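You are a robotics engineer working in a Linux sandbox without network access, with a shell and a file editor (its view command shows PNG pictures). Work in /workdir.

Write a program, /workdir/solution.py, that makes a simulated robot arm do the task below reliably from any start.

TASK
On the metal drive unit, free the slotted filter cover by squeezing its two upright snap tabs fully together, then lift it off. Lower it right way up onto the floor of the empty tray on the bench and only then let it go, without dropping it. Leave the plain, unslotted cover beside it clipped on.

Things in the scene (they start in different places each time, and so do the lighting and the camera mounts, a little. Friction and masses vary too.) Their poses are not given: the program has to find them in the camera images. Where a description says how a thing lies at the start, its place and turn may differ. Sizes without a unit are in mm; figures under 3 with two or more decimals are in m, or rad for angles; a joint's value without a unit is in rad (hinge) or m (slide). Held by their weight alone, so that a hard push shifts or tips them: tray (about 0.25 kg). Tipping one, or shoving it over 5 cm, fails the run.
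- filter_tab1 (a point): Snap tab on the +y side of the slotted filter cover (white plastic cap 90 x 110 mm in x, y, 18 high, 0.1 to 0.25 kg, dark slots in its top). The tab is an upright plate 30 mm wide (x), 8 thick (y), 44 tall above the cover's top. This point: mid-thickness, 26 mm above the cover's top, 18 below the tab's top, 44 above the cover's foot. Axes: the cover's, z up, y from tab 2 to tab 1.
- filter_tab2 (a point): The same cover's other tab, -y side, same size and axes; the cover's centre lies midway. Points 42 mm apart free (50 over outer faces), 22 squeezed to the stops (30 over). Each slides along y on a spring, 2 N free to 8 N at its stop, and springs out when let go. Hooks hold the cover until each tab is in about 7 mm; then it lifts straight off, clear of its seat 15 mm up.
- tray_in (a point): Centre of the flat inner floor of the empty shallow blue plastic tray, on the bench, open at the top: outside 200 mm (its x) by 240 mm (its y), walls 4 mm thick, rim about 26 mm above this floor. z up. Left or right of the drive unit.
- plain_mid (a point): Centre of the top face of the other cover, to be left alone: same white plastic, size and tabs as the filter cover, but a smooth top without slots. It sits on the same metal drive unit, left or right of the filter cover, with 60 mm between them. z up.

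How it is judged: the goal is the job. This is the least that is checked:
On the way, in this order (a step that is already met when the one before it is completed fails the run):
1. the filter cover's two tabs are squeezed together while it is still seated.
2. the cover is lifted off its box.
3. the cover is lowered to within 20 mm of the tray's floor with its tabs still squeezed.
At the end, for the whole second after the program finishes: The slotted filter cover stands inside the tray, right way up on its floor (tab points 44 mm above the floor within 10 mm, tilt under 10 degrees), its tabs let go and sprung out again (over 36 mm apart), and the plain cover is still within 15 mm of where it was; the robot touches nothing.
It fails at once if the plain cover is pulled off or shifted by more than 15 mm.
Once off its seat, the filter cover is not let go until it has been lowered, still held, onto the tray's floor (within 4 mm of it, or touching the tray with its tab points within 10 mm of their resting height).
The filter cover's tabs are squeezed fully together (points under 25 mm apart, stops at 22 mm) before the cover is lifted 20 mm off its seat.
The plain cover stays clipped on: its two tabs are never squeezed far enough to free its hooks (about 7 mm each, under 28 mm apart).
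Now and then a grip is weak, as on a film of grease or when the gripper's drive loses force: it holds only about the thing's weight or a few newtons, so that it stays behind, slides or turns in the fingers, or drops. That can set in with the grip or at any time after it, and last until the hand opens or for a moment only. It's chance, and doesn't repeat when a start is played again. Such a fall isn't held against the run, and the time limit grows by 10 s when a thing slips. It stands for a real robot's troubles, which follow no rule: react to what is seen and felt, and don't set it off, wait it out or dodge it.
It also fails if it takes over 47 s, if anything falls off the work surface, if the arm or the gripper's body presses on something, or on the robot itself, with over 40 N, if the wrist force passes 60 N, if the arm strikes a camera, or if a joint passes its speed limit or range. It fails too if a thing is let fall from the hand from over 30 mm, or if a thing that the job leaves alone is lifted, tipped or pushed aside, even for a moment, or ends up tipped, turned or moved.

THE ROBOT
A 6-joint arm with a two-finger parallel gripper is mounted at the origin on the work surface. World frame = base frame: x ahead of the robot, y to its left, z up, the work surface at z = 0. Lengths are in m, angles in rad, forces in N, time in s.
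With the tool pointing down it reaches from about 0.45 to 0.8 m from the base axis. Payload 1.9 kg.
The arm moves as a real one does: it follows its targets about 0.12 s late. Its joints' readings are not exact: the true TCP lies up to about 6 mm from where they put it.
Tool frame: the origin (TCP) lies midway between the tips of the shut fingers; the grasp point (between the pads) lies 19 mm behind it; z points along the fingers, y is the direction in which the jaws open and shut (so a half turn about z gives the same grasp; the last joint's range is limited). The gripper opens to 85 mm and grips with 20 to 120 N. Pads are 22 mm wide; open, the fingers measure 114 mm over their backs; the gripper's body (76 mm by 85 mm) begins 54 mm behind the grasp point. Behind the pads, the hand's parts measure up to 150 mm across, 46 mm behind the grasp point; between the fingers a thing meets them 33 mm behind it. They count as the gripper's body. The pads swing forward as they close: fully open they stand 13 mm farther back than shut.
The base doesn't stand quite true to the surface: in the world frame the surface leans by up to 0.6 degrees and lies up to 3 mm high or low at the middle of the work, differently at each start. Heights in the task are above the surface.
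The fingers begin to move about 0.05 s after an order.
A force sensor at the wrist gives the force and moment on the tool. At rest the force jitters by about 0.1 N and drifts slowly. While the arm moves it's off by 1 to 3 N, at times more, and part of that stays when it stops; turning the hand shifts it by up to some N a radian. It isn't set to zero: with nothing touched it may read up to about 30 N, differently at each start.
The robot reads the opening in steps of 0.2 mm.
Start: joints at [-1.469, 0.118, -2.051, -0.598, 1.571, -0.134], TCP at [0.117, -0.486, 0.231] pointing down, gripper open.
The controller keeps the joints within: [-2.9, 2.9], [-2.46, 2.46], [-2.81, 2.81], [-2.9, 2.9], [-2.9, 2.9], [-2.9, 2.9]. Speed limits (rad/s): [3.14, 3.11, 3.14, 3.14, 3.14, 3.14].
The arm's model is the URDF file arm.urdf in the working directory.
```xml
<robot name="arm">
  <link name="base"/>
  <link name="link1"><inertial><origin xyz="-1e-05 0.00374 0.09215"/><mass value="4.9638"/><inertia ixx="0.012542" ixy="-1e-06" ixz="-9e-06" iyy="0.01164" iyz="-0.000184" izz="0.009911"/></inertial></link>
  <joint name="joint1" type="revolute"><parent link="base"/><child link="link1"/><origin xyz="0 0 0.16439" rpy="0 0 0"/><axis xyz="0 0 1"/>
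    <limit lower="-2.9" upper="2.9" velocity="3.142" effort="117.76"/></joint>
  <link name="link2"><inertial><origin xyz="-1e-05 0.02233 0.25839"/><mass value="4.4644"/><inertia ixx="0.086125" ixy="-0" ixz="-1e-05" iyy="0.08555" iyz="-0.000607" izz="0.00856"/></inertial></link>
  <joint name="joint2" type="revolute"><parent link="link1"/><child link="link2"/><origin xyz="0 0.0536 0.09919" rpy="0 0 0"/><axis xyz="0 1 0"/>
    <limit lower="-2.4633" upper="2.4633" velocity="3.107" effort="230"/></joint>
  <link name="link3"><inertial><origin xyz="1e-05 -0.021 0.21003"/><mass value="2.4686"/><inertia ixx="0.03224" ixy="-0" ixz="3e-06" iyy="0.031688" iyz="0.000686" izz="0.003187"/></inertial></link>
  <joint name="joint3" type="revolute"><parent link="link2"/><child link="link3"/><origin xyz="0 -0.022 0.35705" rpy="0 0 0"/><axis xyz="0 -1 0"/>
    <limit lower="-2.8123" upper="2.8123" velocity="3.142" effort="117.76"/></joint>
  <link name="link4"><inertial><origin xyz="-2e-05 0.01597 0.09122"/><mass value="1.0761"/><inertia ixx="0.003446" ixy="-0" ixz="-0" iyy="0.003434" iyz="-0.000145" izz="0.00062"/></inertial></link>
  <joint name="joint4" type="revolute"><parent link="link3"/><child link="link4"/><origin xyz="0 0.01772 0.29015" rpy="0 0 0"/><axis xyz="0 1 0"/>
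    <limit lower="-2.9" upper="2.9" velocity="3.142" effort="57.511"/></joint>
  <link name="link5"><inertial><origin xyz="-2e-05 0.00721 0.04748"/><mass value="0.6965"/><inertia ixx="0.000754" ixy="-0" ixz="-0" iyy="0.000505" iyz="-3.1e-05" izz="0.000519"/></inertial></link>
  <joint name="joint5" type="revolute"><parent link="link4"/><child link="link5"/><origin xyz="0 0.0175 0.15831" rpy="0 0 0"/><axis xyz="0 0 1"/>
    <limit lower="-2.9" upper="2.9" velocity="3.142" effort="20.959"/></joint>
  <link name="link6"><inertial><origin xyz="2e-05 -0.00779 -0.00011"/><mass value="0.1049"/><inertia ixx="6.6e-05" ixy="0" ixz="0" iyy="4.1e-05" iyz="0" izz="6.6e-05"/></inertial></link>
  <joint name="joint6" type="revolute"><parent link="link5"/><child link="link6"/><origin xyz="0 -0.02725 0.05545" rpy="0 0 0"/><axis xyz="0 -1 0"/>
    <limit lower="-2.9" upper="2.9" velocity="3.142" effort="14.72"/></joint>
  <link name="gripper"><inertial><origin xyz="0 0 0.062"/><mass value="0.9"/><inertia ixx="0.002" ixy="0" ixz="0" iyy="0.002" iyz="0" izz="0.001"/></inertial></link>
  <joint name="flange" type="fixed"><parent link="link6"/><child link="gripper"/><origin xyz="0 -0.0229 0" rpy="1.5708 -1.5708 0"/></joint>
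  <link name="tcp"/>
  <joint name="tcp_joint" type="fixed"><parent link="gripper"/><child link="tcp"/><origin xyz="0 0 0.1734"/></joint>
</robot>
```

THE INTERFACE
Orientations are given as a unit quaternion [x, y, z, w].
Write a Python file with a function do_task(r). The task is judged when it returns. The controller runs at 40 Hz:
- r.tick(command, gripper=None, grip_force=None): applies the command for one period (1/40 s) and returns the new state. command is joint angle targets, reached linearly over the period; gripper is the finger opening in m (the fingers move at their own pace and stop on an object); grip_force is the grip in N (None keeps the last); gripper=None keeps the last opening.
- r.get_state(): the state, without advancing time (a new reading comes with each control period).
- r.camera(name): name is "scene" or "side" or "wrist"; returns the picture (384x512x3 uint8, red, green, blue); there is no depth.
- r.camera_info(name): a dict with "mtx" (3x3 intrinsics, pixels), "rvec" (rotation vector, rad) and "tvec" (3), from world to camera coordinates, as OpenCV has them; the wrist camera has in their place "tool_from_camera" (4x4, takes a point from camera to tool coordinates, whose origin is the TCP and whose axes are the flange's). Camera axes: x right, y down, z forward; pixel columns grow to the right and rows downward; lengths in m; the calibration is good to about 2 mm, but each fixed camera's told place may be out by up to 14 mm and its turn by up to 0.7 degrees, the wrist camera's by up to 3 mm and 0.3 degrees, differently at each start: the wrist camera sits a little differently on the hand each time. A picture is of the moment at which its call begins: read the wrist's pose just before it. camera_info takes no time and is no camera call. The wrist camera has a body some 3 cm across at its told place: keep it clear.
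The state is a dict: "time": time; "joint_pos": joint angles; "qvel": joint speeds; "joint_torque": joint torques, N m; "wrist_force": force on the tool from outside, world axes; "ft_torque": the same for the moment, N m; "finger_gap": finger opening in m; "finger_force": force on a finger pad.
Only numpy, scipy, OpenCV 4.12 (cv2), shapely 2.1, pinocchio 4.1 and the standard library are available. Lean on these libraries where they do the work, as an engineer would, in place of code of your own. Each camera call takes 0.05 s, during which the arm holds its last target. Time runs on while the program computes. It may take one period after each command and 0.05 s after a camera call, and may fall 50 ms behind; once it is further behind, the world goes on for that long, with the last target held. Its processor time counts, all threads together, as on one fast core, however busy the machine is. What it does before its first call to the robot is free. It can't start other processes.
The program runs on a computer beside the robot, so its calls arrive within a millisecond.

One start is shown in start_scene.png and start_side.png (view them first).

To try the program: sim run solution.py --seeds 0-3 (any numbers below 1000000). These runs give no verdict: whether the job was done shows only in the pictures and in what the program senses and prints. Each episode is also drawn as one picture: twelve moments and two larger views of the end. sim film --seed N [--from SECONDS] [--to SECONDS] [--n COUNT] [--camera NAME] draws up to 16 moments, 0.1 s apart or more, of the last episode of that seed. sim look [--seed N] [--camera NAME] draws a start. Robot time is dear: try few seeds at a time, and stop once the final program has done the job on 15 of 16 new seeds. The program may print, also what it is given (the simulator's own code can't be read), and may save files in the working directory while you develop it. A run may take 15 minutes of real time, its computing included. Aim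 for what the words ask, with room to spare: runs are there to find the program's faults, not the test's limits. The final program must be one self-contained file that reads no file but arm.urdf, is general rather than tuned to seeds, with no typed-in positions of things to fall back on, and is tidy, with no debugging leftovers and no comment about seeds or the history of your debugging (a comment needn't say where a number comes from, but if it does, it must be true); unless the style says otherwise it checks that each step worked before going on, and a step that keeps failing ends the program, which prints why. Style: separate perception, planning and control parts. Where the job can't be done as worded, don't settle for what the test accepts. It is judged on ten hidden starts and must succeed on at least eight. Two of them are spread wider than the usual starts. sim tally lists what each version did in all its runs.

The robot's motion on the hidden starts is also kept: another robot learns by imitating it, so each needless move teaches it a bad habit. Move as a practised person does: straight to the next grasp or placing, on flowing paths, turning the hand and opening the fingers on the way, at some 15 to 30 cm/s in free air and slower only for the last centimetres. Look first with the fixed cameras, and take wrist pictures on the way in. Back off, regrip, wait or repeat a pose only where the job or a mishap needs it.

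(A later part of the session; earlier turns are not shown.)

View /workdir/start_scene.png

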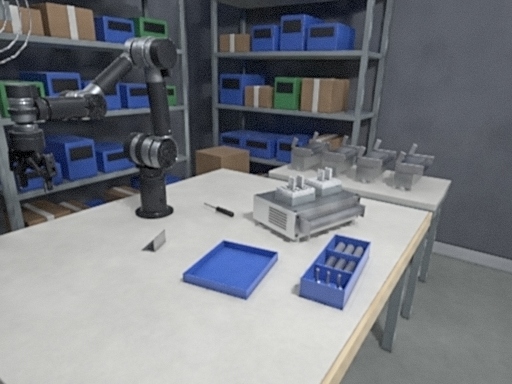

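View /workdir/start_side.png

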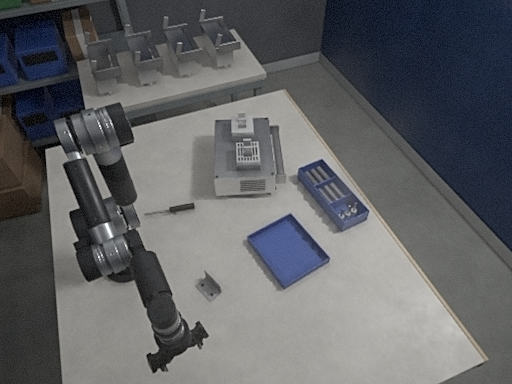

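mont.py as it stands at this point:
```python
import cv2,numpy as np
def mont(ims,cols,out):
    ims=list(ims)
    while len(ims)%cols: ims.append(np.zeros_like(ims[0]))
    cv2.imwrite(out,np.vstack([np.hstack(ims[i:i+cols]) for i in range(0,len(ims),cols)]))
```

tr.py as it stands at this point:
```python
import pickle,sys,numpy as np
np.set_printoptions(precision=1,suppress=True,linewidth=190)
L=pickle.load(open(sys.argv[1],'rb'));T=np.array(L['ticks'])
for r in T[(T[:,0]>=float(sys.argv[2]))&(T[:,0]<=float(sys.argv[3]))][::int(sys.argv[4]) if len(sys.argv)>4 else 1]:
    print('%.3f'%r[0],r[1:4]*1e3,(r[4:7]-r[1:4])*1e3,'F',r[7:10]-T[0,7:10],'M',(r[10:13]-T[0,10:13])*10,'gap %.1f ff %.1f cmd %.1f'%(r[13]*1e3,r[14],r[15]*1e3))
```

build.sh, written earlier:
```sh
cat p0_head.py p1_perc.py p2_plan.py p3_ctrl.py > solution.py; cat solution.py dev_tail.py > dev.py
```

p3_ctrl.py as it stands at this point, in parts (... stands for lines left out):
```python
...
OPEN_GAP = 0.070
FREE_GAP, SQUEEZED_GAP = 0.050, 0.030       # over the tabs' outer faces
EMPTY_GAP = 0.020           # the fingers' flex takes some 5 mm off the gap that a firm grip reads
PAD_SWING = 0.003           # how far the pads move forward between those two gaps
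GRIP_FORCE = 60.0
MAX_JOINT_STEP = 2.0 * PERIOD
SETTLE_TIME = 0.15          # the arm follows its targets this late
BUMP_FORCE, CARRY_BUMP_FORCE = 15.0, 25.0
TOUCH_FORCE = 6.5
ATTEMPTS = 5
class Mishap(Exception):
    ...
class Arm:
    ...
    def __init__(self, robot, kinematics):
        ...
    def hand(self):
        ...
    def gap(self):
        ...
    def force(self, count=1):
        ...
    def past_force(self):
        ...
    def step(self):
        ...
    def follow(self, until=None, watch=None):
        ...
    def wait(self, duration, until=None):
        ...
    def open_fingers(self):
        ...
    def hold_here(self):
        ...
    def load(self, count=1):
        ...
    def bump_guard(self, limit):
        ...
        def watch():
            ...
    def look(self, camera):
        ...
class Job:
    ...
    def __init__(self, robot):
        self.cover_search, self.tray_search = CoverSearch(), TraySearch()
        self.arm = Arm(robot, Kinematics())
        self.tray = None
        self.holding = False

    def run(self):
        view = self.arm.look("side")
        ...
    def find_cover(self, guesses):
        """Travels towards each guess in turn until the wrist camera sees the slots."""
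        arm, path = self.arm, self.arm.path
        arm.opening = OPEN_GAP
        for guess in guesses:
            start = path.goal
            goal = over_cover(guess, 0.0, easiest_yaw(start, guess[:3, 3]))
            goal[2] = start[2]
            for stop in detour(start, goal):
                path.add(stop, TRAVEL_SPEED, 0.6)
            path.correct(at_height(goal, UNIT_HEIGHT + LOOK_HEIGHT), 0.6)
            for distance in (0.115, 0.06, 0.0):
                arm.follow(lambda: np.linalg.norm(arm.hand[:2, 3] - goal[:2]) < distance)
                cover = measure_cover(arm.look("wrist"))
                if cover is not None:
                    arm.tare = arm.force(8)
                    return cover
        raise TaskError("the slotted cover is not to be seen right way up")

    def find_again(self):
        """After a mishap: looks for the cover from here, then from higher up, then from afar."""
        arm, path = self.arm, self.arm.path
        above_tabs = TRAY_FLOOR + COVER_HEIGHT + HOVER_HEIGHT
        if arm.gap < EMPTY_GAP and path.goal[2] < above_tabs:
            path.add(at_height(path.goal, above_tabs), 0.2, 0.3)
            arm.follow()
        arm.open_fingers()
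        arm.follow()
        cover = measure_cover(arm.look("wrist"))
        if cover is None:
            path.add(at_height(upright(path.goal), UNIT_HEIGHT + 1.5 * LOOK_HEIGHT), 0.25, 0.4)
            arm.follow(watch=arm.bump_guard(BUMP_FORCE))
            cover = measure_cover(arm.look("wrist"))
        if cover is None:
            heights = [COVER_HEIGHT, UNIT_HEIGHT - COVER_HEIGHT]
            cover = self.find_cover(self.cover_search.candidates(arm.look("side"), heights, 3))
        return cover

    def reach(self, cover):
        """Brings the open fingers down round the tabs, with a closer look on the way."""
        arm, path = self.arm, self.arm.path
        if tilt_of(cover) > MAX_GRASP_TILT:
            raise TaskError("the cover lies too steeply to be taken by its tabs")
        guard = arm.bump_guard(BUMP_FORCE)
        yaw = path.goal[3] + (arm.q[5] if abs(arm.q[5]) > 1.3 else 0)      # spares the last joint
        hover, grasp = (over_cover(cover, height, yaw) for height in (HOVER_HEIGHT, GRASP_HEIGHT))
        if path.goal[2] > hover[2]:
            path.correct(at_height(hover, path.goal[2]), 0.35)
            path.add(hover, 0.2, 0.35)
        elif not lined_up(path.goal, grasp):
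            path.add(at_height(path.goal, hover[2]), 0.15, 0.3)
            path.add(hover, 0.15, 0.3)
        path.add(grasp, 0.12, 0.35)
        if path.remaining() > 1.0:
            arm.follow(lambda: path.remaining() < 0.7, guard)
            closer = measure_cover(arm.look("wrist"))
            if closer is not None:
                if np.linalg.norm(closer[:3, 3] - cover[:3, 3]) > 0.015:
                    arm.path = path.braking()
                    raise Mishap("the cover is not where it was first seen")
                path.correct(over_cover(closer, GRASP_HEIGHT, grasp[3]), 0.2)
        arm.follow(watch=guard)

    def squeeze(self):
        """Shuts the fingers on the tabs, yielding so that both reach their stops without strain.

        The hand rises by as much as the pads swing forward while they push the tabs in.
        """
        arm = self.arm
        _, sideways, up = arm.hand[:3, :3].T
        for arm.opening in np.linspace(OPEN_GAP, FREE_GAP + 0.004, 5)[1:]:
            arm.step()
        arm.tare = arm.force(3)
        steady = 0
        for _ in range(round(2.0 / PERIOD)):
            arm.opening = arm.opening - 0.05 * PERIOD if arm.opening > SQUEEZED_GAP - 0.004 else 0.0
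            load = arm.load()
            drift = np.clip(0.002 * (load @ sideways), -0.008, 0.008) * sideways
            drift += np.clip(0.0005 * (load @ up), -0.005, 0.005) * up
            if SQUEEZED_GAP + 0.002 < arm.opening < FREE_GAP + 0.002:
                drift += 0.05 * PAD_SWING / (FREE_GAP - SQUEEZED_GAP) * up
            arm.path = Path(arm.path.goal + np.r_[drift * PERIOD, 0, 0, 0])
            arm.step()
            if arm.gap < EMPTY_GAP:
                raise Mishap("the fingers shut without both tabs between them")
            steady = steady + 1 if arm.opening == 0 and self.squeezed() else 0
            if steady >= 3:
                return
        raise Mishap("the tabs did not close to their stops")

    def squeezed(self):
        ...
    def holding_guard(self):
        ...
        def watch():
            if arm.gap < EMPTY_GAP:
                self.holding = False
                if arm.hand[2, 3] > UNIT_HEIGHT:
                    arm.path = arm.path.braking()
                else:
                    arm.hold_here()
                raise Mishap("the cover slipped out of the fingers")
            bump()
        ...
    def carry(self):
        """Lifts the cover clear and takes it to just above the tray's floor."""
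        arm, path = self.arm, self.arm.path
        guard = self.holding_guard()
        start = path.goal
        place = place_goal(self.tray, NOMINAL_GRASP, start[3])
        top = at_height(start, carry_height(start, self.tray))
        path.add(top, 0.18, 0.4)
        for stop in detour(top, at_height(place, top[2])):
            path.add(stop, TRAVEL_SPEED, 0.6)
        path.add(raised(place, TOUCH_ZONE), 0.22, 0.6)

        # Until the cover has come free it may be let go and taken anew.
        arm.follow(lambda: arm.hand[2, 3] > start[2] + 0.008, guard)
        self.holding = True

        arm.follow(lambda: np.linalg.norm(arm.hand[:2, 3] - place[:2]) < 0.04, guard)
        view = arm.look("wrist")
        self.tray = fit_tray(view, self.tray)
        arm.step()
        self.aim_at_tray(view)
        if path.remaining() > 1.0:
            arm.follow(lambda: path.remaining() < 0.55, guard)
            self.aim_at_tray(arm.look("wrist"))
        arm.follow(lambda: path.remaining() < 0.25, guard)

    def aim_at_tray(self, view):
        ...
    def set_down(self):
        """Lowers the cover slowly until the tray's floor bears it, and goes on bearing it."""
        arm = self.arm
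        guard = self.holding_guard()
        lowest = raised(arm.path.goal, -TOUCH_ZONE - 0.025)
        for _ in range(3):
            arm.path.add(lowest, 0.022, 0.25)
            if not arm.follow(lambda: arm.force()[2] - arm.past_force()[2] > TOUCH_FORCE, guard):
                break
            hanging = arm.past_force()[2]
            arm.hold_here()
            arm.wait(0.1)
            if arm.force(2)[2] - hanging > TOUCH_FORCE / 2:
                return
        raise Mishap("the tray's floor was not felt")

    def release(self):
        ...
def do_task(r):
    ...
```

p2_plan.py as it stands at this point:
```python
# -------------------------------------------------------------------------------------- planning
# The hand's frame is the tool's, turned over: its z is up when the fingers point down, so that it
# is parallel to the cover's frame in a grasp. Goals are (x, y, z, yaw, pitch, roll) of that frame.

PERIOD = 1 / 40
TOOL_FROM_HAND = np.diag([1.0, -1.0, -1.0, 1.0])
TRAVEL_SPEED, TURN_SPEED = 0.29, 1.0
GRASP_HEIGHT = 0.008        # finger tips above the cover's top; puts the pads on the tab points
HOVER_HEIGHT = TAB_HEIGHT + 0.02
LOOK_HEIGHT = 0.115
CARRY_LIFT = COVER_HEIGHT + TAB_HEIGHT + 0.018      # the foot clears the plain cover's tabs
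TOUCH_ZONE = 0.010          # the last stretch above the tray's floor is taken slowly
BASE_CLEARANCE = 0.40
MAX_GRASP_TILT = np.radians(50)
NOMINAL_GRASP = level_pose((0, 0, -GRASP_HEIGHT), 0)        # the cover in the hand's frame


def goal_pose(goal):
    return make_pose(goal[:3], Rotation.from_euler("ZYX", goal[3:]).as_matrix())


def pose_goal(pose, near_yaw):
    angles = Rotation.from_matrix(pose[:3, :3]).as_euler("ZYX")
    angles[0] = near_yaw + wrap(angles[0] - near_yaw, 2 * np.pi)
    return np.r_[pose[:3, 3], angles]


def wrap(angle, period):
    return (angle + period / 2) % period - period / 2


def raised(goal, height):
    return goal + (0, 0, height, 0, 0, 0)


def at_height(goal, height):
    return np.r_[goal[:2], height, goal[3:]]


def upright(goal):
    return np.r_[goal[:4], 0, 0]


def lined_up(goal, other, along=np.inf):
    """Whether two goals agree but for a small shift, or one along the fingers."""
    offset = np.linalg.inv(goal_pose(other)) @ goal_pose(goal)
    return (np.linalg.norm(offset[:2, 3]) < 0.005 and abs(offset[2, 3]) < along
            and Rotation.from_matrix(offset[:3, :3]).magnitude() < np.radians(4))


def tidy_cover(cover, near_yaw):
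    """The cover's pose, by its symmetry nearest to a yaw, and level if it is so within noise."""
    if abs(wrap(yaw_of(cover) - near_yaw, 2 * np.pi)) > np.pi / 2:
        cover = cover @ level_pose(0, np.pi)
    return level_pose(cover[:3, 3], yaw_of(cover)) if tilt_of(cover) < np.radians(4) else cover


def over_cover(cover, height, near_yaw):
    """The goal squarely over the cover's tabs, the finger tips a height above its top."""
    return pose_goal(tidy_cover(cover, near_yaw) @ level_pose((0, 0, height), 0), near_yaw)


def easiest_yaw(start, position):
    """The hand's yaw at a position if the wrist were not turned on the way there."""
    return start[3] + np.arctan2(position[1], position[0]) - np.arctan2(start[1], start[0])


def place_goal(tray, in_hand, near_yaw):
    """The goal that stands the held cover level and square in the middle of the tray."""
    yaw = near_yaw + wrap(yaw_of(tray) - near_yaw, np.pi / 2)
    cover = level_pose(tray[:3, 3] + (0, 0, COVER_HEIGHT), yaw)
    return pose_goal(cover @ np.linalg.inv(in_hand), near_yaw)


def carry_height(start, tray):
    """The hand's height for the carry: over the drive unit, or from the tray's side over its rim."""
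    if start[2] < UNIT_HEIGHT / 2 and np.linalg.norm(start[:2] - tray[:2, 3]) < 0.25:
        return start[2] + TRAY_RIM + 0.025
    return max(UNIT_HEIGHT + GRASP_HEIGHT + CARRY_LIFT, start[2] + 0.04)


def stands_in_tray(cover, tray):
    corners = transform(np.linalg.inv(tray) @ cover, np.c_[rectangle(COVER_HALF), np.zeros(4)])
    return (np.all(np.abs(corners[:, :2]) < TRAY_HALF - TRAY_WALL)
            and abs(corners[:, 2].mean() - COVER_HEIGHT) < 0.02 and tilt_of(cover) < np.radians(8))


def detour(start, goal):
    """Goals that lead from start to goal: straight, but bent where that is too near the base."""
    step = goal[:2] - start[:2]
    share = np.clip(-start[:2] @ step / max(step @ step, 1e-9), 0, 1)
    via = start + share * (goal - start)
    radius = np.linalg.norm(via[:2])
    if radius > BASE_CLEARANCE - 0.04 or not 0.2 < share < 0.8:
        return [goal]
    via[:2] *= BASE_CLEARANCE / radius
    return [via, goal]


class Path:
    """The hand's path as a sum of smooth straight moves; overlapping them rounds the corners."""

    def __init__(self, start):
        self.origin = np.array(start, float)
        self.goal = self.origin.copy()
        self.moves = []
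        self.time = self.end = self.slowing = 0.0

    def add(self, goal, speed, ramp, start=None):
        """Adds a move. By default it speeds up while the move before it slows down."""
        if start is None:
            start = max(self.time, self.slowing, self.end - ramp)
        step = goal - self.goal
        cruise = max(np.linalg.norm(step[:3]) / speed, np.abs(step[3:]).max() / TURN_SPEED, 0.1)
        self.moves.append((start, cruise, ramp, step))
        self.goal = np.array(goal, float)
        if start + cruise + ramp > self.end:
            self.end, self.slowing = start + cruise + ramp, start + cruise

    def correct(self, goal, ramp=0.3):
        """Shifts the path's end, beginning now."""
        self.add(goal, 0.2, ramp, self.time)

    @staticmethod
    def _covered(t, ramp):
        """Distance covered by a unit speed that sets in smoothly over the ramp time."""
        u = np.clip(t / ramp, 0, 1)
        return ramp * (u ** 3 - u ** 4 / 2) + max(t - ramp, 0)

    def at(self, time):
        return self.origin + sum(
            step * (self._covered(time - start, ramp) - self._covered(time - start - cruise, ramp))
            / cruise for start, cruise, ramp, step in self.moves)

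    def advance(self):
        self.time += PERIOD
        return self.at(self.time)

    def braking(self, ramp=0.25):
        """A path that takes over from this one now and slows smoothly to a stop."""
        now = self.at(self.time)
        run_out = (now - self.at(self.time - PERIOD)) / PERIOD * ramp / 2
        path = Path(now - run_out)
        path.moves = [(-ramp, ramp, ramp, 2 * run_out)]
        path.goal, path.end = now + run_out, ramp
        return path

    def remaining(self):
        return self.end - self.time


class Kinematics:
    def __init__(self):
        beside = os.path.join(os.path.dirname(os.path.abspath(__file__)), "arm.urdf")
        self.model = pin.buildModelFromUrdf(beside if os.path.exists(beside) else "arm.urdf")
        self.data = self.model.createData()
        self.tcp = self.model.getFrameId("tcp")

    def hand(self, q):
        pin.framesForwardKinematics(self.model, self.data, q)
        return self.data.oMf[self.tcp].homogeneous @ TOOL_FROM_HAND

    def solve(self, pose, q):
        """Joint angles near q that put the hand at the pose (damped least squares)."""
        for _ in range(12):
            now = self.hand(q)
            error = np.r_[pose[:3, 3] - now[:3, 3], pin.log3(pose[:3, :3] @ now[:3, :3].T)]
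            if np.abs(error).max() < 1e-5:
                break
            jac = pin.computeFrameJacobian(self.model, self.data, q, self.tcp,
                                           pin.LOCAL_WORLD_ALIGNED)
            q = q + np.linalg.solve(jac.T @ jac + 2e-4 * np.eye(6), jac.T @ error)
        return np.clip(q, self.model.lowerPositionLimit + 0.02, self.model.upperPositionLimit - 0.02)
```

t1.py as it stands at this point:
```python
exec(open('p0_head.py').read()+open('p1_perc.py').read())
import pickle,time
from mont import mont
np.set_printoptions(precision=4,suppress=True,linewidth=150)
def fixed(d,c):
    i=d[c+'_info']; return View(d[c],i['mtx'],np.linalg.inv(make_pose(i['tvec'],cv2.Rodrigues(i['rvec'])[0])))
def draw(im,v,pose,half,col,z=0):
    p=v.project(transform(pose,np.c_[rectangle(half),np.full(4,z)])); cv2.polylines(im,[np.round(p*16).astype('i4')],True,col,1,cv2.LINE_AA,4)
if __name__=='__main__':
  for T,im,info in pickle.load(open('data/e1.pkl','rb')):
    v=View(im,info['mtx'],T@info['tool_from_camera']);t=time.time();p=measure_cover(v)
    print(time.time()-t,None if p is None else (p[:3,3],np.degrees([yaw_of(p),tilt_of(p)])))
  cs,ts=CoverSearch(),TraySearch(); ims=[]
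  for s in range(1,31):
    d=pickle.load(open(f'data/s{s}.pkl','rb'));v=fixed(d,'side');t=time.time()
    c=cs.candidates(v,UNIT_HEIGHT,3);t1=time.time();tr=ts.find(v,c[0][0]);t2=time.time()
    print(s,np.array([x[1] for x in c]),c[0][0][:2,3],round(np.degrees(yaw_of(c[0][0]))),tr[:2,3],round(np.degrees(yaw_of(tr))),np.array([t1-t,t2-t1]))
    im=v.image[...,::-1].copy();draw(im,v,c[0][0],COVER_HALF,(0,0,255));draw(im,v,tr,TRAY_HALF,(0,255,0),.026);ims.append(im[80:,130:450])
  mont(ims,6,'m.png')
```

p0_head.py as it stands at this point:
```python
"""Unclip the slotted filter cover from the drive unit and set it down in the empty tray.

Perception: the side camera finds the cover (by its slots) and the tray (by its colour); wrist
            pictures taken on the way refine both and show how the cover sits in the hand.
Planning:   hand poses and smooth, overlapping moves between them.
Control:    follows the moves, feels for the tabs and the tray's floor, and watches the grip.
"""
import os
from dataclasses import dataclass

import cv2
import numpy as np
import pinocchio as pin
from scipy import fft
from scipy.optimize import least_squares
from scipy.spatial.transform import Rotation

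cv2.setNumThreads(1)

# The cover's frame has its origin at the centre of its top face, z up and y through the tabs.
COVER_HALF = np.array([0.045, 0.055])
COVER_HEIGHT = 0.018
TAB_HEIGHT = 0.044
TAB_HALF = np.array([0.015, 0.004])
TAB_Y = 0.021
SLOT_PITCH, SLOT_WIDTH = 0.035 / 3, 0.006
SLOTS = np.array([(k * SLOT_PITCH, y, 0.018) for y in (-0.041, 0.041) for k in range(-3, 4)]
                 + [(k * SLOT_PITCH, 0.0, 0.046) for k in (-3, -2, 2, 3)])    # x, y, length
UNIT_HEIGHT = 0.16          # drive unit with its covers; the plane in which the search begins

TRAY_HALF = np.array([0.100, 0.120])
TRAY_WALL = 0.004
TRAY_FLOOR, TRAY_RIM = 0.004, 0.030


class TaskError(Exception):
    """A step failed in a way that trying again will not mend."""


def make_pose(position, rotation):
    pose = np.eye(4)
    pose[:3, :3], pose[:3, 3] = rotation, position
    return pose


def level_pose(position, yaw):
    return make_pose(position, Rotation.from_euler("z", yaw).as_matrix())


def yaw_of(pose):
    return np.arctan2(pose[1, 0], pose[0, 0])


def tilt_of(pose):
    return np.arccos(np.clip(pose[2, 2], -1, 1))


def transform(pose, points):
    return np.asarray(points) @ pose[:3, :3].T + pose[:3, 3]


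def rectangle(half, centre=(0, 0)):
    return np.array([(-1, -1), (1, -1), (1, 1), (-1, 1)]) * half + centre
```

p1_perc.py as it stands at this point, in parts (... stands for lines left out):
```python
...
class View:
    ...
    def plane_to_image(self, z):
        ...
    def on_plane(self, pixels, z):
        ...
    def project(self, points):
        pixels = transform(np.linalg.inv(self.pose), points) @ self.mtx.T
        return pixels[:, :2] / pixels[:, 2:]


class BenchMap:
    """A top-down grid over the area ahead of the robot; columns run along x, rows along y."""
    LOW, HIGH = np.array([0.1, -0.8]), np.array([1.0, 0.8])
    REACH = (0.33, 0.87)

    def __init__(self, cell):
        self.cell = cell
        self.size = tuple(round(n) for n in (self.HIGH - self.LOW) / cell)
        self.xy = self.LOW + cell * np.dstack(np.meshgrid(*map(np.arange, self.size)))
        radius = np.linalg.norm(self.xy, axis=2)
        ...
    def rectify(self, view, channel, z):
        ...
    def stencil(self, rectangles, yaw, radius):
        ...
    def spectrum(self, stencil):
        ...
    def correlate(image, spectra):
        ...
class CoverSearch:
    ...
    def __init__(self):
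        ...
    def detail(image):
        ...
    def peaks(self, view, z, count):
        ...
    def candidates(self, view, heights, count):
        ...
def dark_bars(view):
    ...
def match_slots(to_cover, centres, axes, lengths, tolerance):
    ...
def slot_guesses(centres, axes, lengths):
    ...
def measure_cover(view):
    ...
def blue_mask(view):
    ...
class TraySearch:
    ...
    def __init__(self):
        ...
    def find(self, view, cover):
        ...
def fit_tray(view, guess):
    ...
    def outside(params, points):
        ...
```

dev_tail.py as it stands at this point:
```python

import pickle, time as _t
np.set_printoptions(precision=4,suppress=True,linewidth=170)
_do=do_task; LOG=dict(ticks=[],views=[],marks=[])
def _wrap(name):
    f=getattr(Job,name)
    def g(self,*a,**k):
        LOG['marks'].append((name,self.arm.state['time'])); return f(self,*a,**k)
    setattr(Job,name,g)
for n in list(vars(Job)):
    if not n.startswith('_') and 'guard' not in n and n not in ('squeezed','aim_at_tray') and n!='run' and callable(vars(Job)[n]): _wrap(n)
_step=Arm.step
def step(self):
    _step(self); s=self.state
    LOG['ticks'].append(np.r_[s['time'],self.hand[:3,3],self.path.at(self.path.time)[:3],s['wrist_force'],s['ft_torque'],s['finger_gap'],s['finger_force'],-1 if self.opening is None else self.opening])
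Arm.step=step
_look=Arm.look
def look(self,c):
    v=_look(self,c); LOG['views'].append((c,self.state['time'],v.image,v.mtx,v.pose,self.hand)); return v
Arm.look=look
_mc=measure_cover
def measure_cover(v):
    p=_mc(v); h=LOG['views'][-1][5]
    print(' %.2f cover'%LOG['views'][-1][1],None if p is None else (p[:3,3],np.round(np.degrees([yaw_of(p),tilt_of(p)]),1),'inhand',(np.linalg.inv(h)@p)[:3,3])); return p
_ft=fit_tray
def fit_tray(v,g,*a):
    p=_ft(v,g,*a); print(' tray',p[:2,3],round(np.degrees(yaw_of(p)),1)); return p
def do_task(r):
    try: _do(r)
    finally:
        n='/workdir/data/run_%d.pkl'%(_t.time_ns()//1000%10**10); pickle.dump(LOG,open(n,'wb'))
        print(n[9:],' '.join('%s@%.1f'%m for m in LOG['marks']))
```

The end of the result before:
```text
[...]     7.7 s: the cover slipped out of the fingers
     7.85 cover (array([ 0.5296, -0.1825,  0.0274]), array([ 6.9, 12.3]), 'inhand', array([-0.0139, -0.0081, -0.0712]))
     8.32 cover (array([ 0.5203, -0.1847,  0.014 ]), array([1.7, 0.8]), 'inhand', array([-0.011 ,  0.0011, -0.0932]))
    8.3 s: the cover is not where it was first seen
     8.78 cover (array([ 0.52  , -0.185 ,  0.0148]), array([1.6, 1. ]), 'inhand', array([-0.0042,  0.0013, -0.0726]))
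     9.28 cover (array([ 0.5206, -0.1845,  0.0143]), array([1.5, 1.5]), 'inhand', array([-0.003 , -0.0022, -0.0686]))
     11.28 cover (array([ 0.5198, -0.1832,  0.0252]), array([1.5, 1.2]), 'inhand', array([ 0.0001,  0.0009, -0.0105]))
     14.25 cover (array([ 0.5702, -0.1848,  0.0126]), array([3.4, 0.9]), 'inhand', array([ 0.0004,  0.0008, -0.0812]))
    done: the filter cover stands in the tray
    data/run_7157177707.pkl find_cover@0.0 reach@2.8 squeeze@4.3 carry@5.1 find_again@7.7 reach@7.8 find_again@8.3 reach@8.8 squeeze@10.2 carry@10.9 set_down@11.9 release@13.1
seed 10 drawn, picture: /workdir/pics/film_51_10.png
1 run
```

```bash
cd /workdir; python3 - <<'E'
import pickle
from mont import *
ims=[]
for f,ts in (('7092613123',(6.33,8.22,8.68,11.97)),('7108675346',(6.0,6.95,7.0,8.22)),('7129999115',(7.7,8.65,8.7,10.07)),('7141302174',(5.92,7.3))):
    V=pickle.load(open(f'data/run_{f}.pkl','rb'))['views']
    for t in ts:
        v=min(V,key=lambda v:abs(v[1]-t));im=v[2][...,::-1].copy();cv2.putText(im,'%.2f'%v[1],(5,20),0,.7,(0,0,255),2);ims.append(im)
mont(ims,4,'m.png')
E
python3 tr.py data/run_7141302174.pkl 7.3 8
```

View /workdir/m.png

View /workdir/pics/film_50_9.png

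```text
7.300 [483.7 -31.9 107.2] [ -1.4   0.  -23.9] F [-0.1 -0.5 -0.1] M [ 0.2 -1.5  0.5] gap 69.9 ff 0.0 cmd 70.0
7.375 [483.2 -31.8  92.7] [ -1.   -0.1 -13.7] F [ 0.8 -1.1 -0.6] M [ 0.2 -1.7  0.6] gap 69.9 ff 0.0 cmd 70.0
7.400 [482.7 -31.7  88.7] [ -0.4  -0.2 -13.7] F [ 0.1 -0.4 -0.6] M [ 0.2 -1.5  0.6] gap 69.9 ff 0.0 cmd 70.0
7.425 [482.3 -31.6  85.5] [ -0.   -0.2 -14.2] F [-1.1  0.4 -0.8] M [ 0.3 -1.3  0.6] gap 69.9 ff 0.0 cmd 70.0
7.450 [482.4 -31.6  82.8] [ -0.1  -0.1 -15. ] F [-0.4  0.3  0.7] M [ 0.3 -1.3  0.5] gap 69.9 ff 0.0 cmd 70.0
7.475 [482.8 -31.7  80.4] [ -0.4   0.  -15.7] F [-1.3  0.1  0.2] M [ 0.2 -1.5  0.6] gap 69.9 ff 0.0 cmd 70.0
7.500 [483.3 -31.8  77.9] [ -0.8   0.2 -16. ] F [-0.5 -0.4 -0.1] M [ 0.2 -1.6  0.5] gap 69.9 ff 0.0 cmd 70.0
7.525 [483.7 -31.9  75.1] [ -1.2   0.4 -16. ] F [-0.2 -0.8 -0.5] M [ 0.2 -1.7  0.6] gap 69.9 ff 0.0 cmd 70.0
7.550 [483.9 -31.9  72. ] [ -1.3   0.5 -15.7] F [-0.3  0.3  0.3] M [ 0.2 -1.7  0.5] gap 69.9 ff 0.0 cmd 70.0
7.575 [483.9 -31.9  68.8] [ -1.3   0.6 -15.3] F [-0.7  0.4  0.2] M [ 0.2 -1.7  0.5] gap 69.9 ff 0.0 cmd 70.0
7.600 [483.9 -31.9  65.6] [ -1.2   0.6 -14.9] F [-0.7  0.7 -0.2] M [ 0.3 -1.5  0.6] gap 69.9 ff 0.0 cmd 70.0
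7.625 [484.6 -32.6  63.7] [ -1.9   1.3 -15.9] F [-39.2  11.5  75.7] M [-27.5  56.  -23.7] gap 70.1 ff 34.0 cmd 70.0
```

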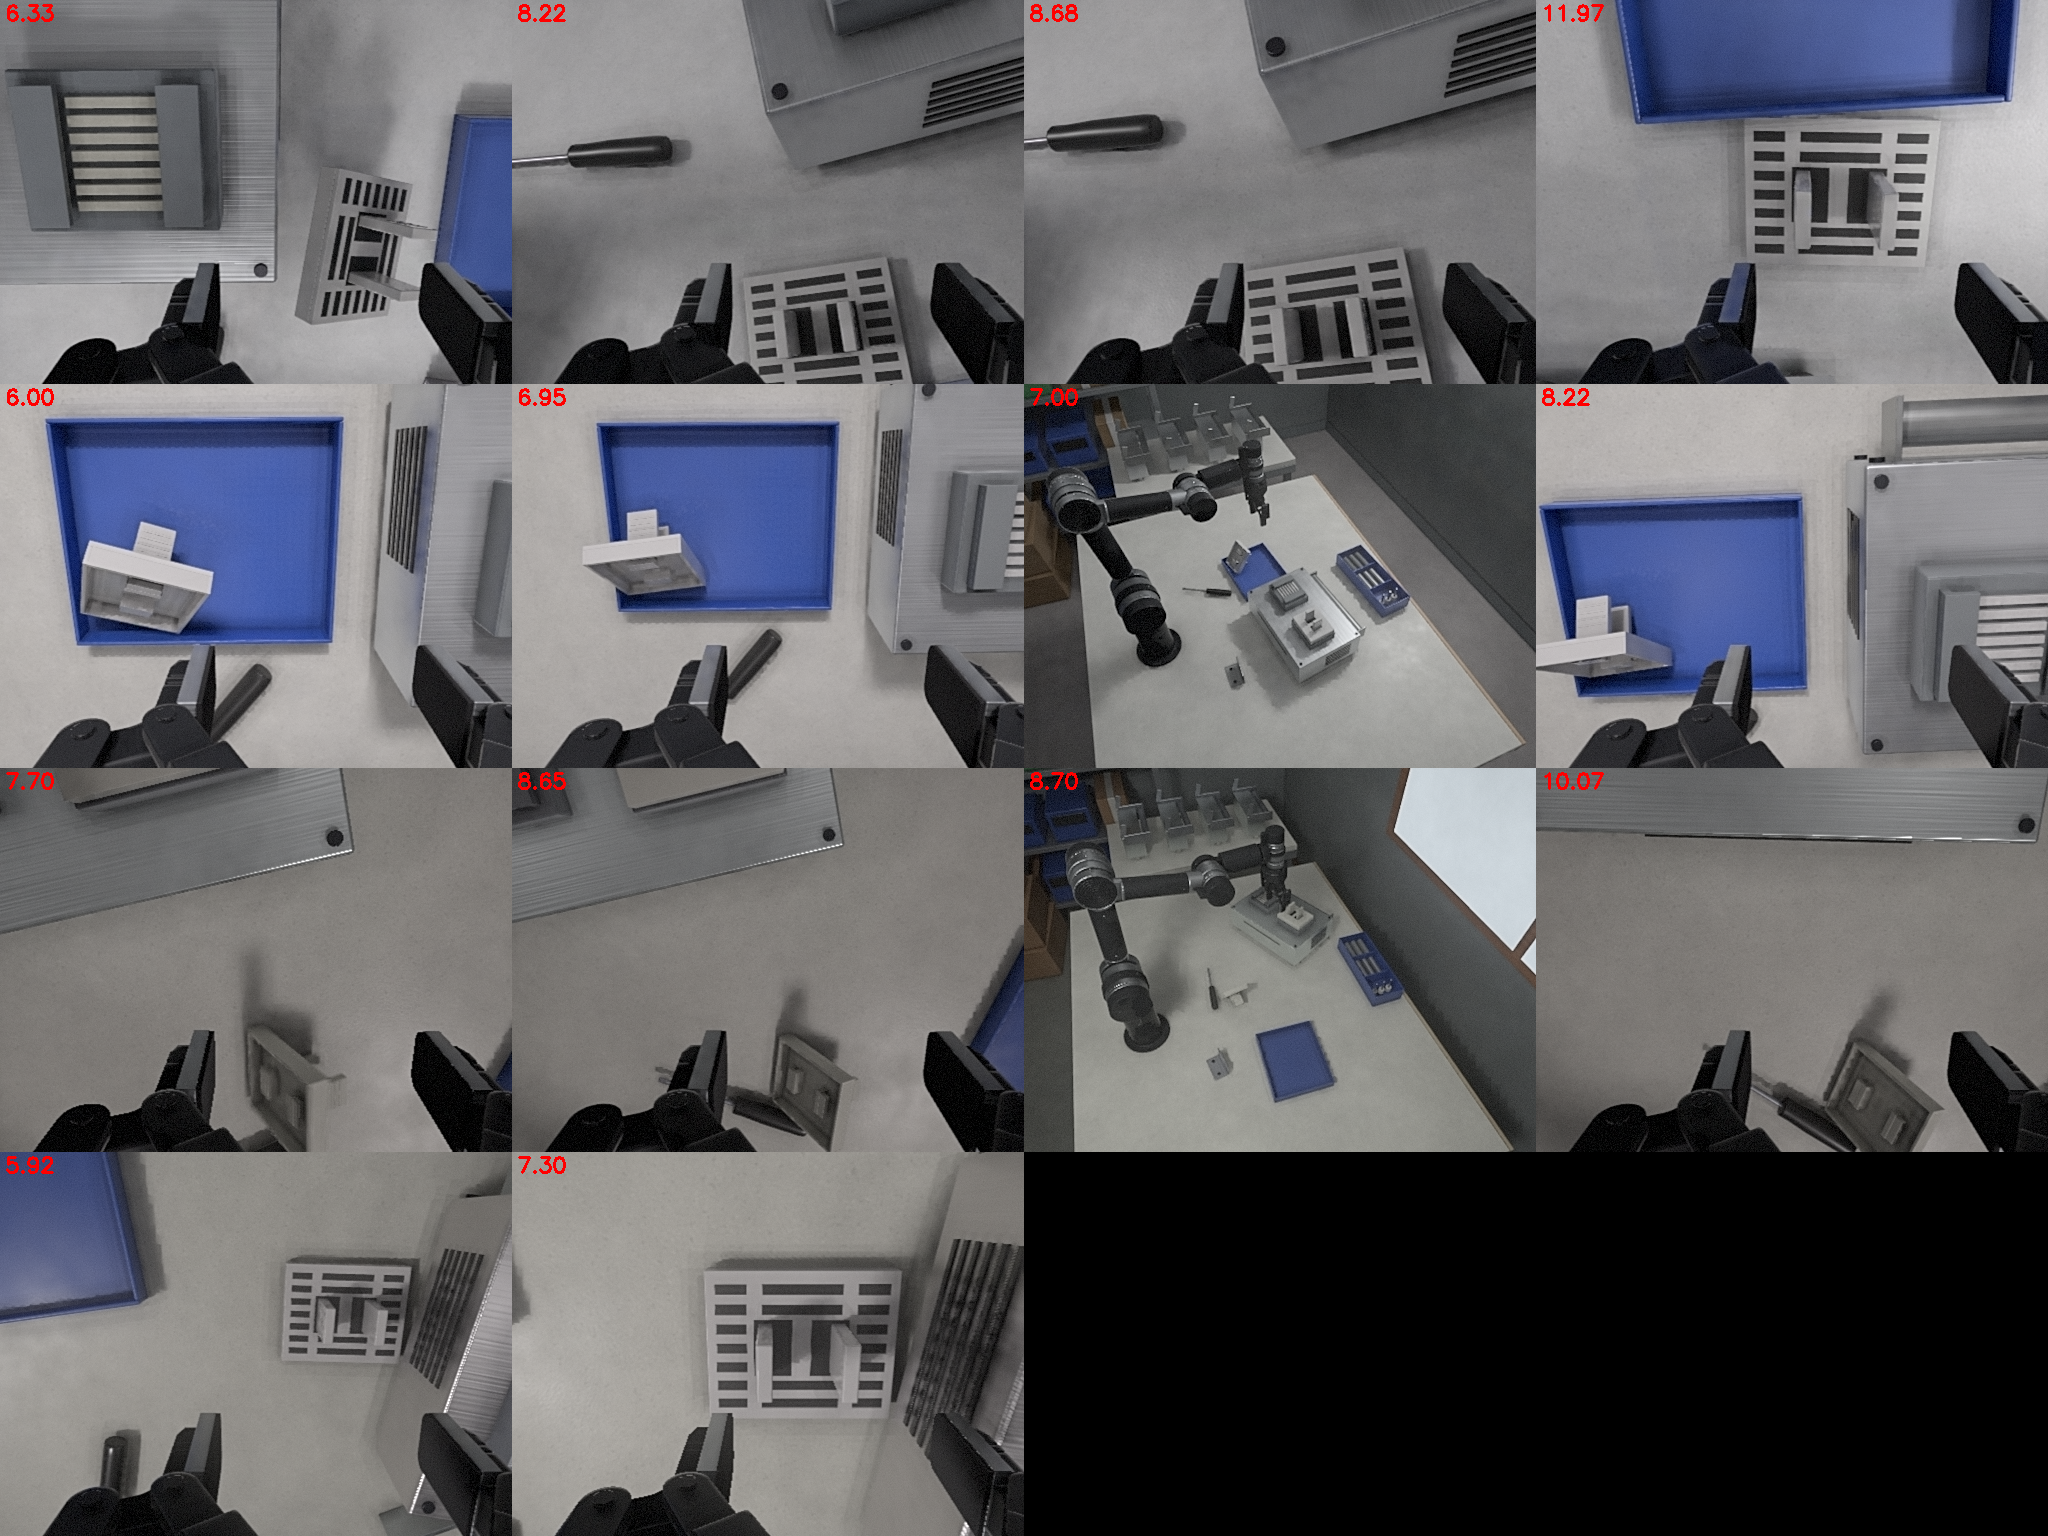

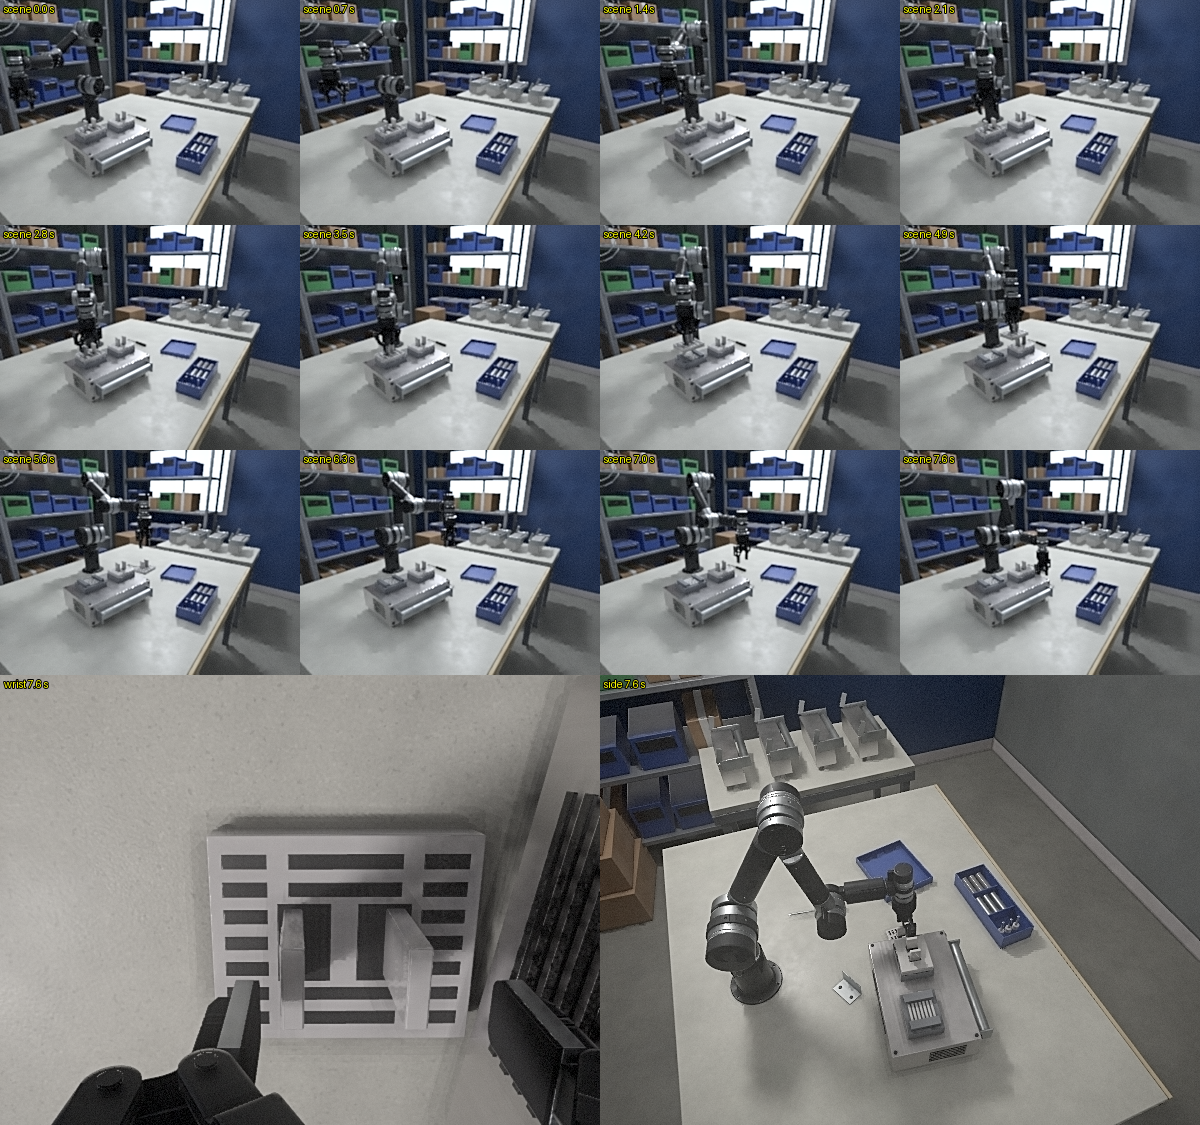

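```bash
cd /workdir; python3 - <<'E'
s=open('p3_ctrl.py').read()
a=s.index("    def find_again"); b=s.index("    def squeeze(self)")
s=s[:a]+'''    def find_again(self):
        """After a mishap: looks for the cover from here, then from higher up, then from afar."""
        arm, path = self.arm, self.arm.path
        above_tabs = TRAY_FLOOR + COVER_HEIGHT + HOVER_HEIGHT
        if arm.gap < EMPTY_GAP and path.goal[2] < above_tabs:
            path.add(at_height(path.goal, above_tabs), 0.2, 0.3)
            arm.follow()
        arm.open_fingers()
        arm.follow()
        cover = self.cover_at_rest()
        if cover is None:
            path.add(at_height(path.goal, UNIT_HEIGHT + 1.5 * LOOK_HEIGHT), 0.25, 0.4)
            path.add(upright(path.goal), 0.25, 0.4)
            arm.follow(watch=arm.bump_guard(BUMP_FORCE))
            cover = self.cover_at_rest()
        if cover is None:
            heights = [COVER_HEIGHT, UNIT_HEIGHT - COVER_HEIGHT]
            cover = self.find_cover(self.cover_search.candidates(arm.look("side"), heights, 2))
        return cover

    def cover_at_rest(self):
        """The cover's pose once two wrist pictures agree on it, or None if it is not in sight."""
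        before = measure_cover(self.arm.look("wrist"))
        for _ in range(8):
            self.arm.wait(0.1)
            cover = measure_cover(self.arm.look("wrist"))
            if cover is None or before is not None and distance(cover, before) < 0.002:
                break
            before = cover
        return cover

    def reach(self, cover):
        """Brings the open fingers down round the tabs, with a closer look on the way."""
        arm, path = self.arm, self.arm.path
        if tilt_of(cover) > MAX_GRASP_TILT:
            raise TaskError("the cover lies too steeply to be taken by its tabs")
        guard = arm.bump_guard(BUMP_FORCE)
        yaw = grasp_yaw(cover, path.goal[3], arm.q[5])
        hover, grasp = (over_cover(cover, height, yaw, self.lean)
                        for height in (HOVER_HEIGHT, GRASP_HEIGHT))
        if path.goal[2] > hover[2]:
            path.correct(at_height(hover, path.goal[2]), 0.35)
            path.add(hover, 0.2, 0.35)
        elif not lined_up(path.goal, grasp):
            path.add(at_height(path.goal, hover[2]), 0.15, 0.3)
            path.add(hover, 0.15, 0.3)
        # A cover that has fallen may lie so near the drive unit that the hand's side touches it.
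        cramped = cover[2, 3] < UNIT_HEIGHT / 2 and not stands_in_tray(cover, self.tray)
        look_time = path.end - 0.2
        path.add(grasp, FEEL_SPEED if cramped else 0.12, 0.35)
        if look_time > path.time + 0.3:
            arm.follow(lambda: path.time > look_time, guard)
            closer = measure_cover(arm.look("wrist"))
            if closer is not None:
                if distance(closer, cover) > 0.015:
                    arm.path = path.braking()
                    raise Mishap("the cover is not where it was first seen")
                path.correct(over_cover(closer, GRASP_HEIGHT, yaw, self.lean), 0.2)
        moment = np.array(arm.state["ft_torque"])
        try:
            arm.follow(watch=guard)
        except Mishap:
            if cramped:
                self.lean = LEAN * np.sign((arm.state["ft_torque"] - moment) @ arm.hand[:3, 0])
            raise

'''+s[b:]
s=s.replace("        self.holding = False\n\n    def run","        self.holding = False\n        self.lean = 0.0             # the hand's roll away from something it met beside the cover\n\n    def run")
s=s.replace("        self.holding = True\n","        self.holding, self.lean = True, 0.0\n")
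s=s.replace("range(round(2.0 / PERIOD))","range(round(1.3 / PERIOD))")
s=s.replace("arm.path.add(lowest, 0.022, 0.25)","arm.path.add(lowest, FEEL_SPEED, 0.25)")
s=s.replace('''        self.tray = fit_tray(view, self.tray)
''','''        if view.hand[2, 3] > UNIT_HEIGHT:       # from lower down too little of the rim is seen
            self.tray = fit_tray(view, self.tray)
''')
s=s.replace("for distance in (0.115, 0.06, 0.0)","for way_left in (0.115, 0.06, 0.0)").replace("goal[:2]) < distance)","goal[:2]) < way_left)")
open('p3_ctrl.py','w').write(s)
s=open('p2_plan.py').read()
a=s.index("def over_cover"); b=s.index("def easiest_yaw")
s=s[:a]+'''def over_cover(cover, height, near_yaw, lean=0.0):
    """The goal over the cover's tabs, the finger tips a height above its top.

    With a lean the hand is rolled about the middle of the tabs.
    """
    pivot = make_pose((0, 0, TAB_HEIGHT / 2), Rotation.from_euler("x", lean).as_matrix())
    along = level_pose((0, 0, height - TAB_HEIGHT / 2), 0)
    return pose_goal(tidy_cover(cover, near_yaw) @ pivot @ along, near_yaw)


def grasp_yaw(cover, hand_yaw, last_joint):
    """Of the two yaws that fit the tabs the nearer one, unless it winds the last joint too far."""
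    turn = wrap(yaw_of(cover) - hand_yaw, np.pi)
    if abs(last_joint - turn) > 2.2:
        turn += np.pi * np.sign(last_joint - turn)
    return hand_yaw + turn


'''+s[b:]
s=s.replace("TRAVEL_SPEED, TURN_SPEED = 0.29, 1.0","TRAVEL_SPEED, FEEL_SPEED, TURN_SPEED = 0.29, 0.022, 1.0")
s=s.replace("MAX_GRASP_TILT = np.radians(50)","MAX_GRASP_TILT, LEAN = np.radians(50), np.radians(11)")
open('p2_plan.py','w').write(s)
s=open('p0_head.py').read()
s=s.replace('''def transform(''','''def distance(pose, other):
    return np.linalg.norm(pose[:3, 3] - other[:3, 3])


def transform(''').replace('''TAB_HALF = np.array([0.015, 0.004])
TAB_Y = 0.021
''','')
open('p0_head.py','w').write(s)
s=open('p1_perc.py').read().replace("REACH = (0.33, 0.87)","REACH = (0.33, 0.82)");open('p1_perc.py','w').write(s)
E
sed -i "s/'aim_at_tray')/'aim_at_tray','cover_at_rest')/" dev_tail.py
sh build.sh; for x in "6 0.6" "9 1.6" "10 2.3"; do set -- $x; (cat dev.py; echo "WHEN=[$2]"; cat inj_tail.py) > inj.py; sim run inj.py --seeds $1 | grep -v '^     tray'; done
```

```text
seed 6: ran (17.93 s, 0.13 s of it while the program computed)
  peaks (forces smoothed over 0.04 s; joint_speed as a share of its limit): {'wrist_N': 11.55, 'joint_speed': 0.38}
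  printed:
    inject at carry + 0.6
     2.86 cover (array([0.5667, 0.1029, 0.1649]), array([-3.1,  1.1]), 'inhand', array([ 0.0328,  0.0807, -0.1112]))
     3.53 cover (array([0.5662, 0.1014, 0.1648]), array([-2.5,  2.2]), 'inhand', array([-0.0017, -0.0009, -0.0912]))
    6.1 s: the cover slipped out of the fingers
     6.46 cover (array([ 0.4674, -0.0587,  0.0831]), array([57.7, 42.4]), 'inhand', array([-0.0672, -0.0653, -0.1652]))
     6.61 cover (array([ 0.4374, -0.1089,  0.0156]), array([85. ,  2.3]), 'inhand', array([-0.0946, -0.117 , -0.2325]))
     6.76 cover (array([ 0.436 , -0.1094,  0.0133]), array([84.3,  1.3]), 'inhand', array([-0.0959, -0.1175, -0.2347]))
     6.91 cover (array([ 0.4358, -0.1094,  0.0131]), array([84.2,  1.3]), 'inhand', array([-0.0961, -0.1176, -0.2348]))
     9.51 cover (array([ 0.442 , -0.1077,  0.016 ]), array([84.3,  1.6]), 'inhand', array([ 0.0016, -0.0043, -0.0878]))
     14.33 cover (array([ 0.462 , -0.2219,  0.0702]), array([85.3,  1.3]), 'inhand', array([-0.0001, -0.0019, -0.0097]))
     16.58 cover (array([ 0.4667, -0.2581,  0.0191]), array([85.4,  2. ]), 'inhand', array([-0.0003, -0.0027, -0.0799]))
    done: the filter cover stands in the tray
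    data/run_7250014797.pkl find_cover@0.0 reach@2.9 squeeze@4.4 carry@5.1 find_again@6.1 reach@6.9 squeeze@12.4 carry@13.2 set_down@14.6 release@15.4
seed 6 drawn, picture: /workdir/pics/film_52_6.png
1 run
seed 9: ran (10.95 s)
  peaks (forces smoothed over 0.04 s; joint_speed as a share of its limit): {'wrist_N': 60.87, 'joint_speed': 0.27}
  printed:
    inject at carry + 1.6
     1.27 cover (array([ 0.4083, -0.3464,  0.1633]), array([-9.1,  0.5]), 'inhand', array([ 0.0722,  0.0874, -0.1151]))
     1.98 cover (array([ 0.4065, -0.3484,  0.1624]), array([-8.8,  1.9]), 'inhand', array([-0.0031, -0.0002, -0.0947]))
    5.5 s: the cover slipped out of the fingers
     5.92 cover (array([ 0.4833, -0.0269,  0.0098]), array([0.3, 0.2]), 'inhand', array([-0.0147, -0.0567, -0.2384]))
     6.08 cover (array([ 0.4829, -0.0272,  0.0075]), array([0.8, 2.1]), 'inhand', array([-0.0155, -0.057 , -0.2407]))
     6.22 cover (array([ 0.4834, -0.0269,  0.0098]), array([0.7, 0.5]), 'inhand', array([-0.0152, -0.0567, -0.2382]))
     6.38 cover (array([ 0.4836, -0.0267,  0.0105]), array([0.5, 0.1]), 'inhand', array([-0.0152, -0.0567, -0.2374]))
     7.75 cover (array([ 0.4836, -0.0264,  0.0114]), array([0.9, 2.2]), 'inhand', array([-0.002 ,  0.0002, -0.0914]))
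    8.6 s: the hand met something
     8.72 cover (array([ 0.4833, -0.0263,  0.0117]), array([0.3, 0.3]), 'inhand', array([-0.0025, -0.    , -0.0503]))
     8.88 cover (array([ 0.4834, -0.0264,  0.0118]), array([0.4, 0.4]), 'inhand', array([-0.0024, -0.    , -0.0502]))
     9.32 cover (array([ 0.4835, -0.0262,  0.012 ]), array([0.1, 1.4]), 'inhand', array([ 0.0024, -0.0022, -0.0577]))
    9.4 s: the hand met something
     9.57 cover (array([ 0.4835, -0.0261,  0.0118]), array([0.3, 0.6]), 'inhand', array([ 0.001 , -0.0066, -0.0623]))
     9.72 cover (array([ 0.4835, -0.026 ,  0.0116]), array([0.2, 0.8]), 'inhand', array([ 0.0006, -0.0048, -0.0627]))
     10.07 cover (array([ 0.4834, -0.0259,  0.0115]), array([0.2, 0.8]), 'inhand', array([ 0.0006, -0.005 , -0.0627]))
    10.2 s: the hand met something
     10.30 cover (array([ 0.4836, -0.0259,  0.0119]), array([0.1, 1. ]), 'inhand', array([-0.0001, -0.0076, -0.0633]))
     10.45 cover (array([ 0.4836, -0.0259,  0.0117]), array([0.1, 1. ]), 'inhand', array([-0.0001, -0.0074, -0.0635]))
     10.80 cover (array([ 0.4836, -0.0259,  0.0118]), array([0.1, 1. ]), 'inhand', array([-0.0001, -0.0074, -0.0635]))
    10.9 s: the hand met something
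    stopped: still not done after 5 attempts
    data/run_7267658561.pkl find_cover@0.0 reach@1.3 squeeze@2.9 carry@3.6 find_again@5.5 reach@6.4 find_again@8.6 reach@8.9 find_again@9.4 reach@9.7 find_again@10.2 reach@10.4
seed 9 drawn, picture: /workdir/pics/film_53_9.png
1 run
seed 10: ran (14.82 s)
  peaks (forces smoothed over 0.04 s; joint_speed as a share of its limit): {'wrist_N': 9.84, 'joint_speed': 0.26}
  printed:
    inject at carry + 2.3
     2.80 cover (array([0.5168, 0.1523, 0.1617]), array([-11.7,   0.6]), 'inhand', array([ 0.0174,  0.0819, -0.1128]))
     3.48 cover (array([0.5156, 0.1507, 0.1607]), array([-11.3,   2.7]), 'inhand', array([-0.0028, -0.0015, -0.0926]))
     6.88 cover (array([ 0.5485, -0.1141,  0.2353]), array([3.4, 1. ]), 'inhand', array([ 0.0003,  0.0007, -0.0091]))
     7.62 cover (array([ 0.5446, -0.1728,  0.1155]), array([7.6, 0.9]), 'inhand', array([ 0.0004,  0.0007, -0.0057]))
    7.7 s: the cover slipped out of the fingers
     7.85 cover (array([ 0.5253, -0.1793,  0.0268]), array([ 7.4, 16.5]), 'inhand', array([-0.0178, -0.0043, -0.0717]))
     8.00 cover (array([ 0.5165, -0.1815,  0.0136]), array([3.2, 0.8]), 'inhand', array([-0.0297, -0.0034, -0.0929]))
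     8.15 cover (array([ 0.5167, -0.1814,  0.0139]), array([3.1, 0.9]), 'inhand', array([-0.0291, -0.0036, -0.0923]))
     8.65 cover (array([ 0.5168, -0.1812,  0.0137]), array([3.3, 0.7]), 'inhand', array([-0.0065, -0.0006, -0.0844]))
     10.60 cover (array([ 0.516 , -0.1803,  0.0255]), array([3.3, 1.2]), 'inhand', array([ 0.    ,  0.0009, -0.0099]))
     13.47 cover (array([ 0.544 , -0.1721,  0.0135]), array([7.5, 2. ]), 'inhand', array([ 0.0005,  0.0007, -0.0801]))
    done: the filter cover stands in the tray
    data/run_7283539179.pkl find_cover@0.0 reach@2.8 squeeze@4.3 carry@5.1 find_again@7.7 reach@8.2 squeeze@9.5 carry@10.2 set_down@11.2 release@12.3
seed 10 drawn, picture: /workdir/pics/film_54_10.png
1 run
```

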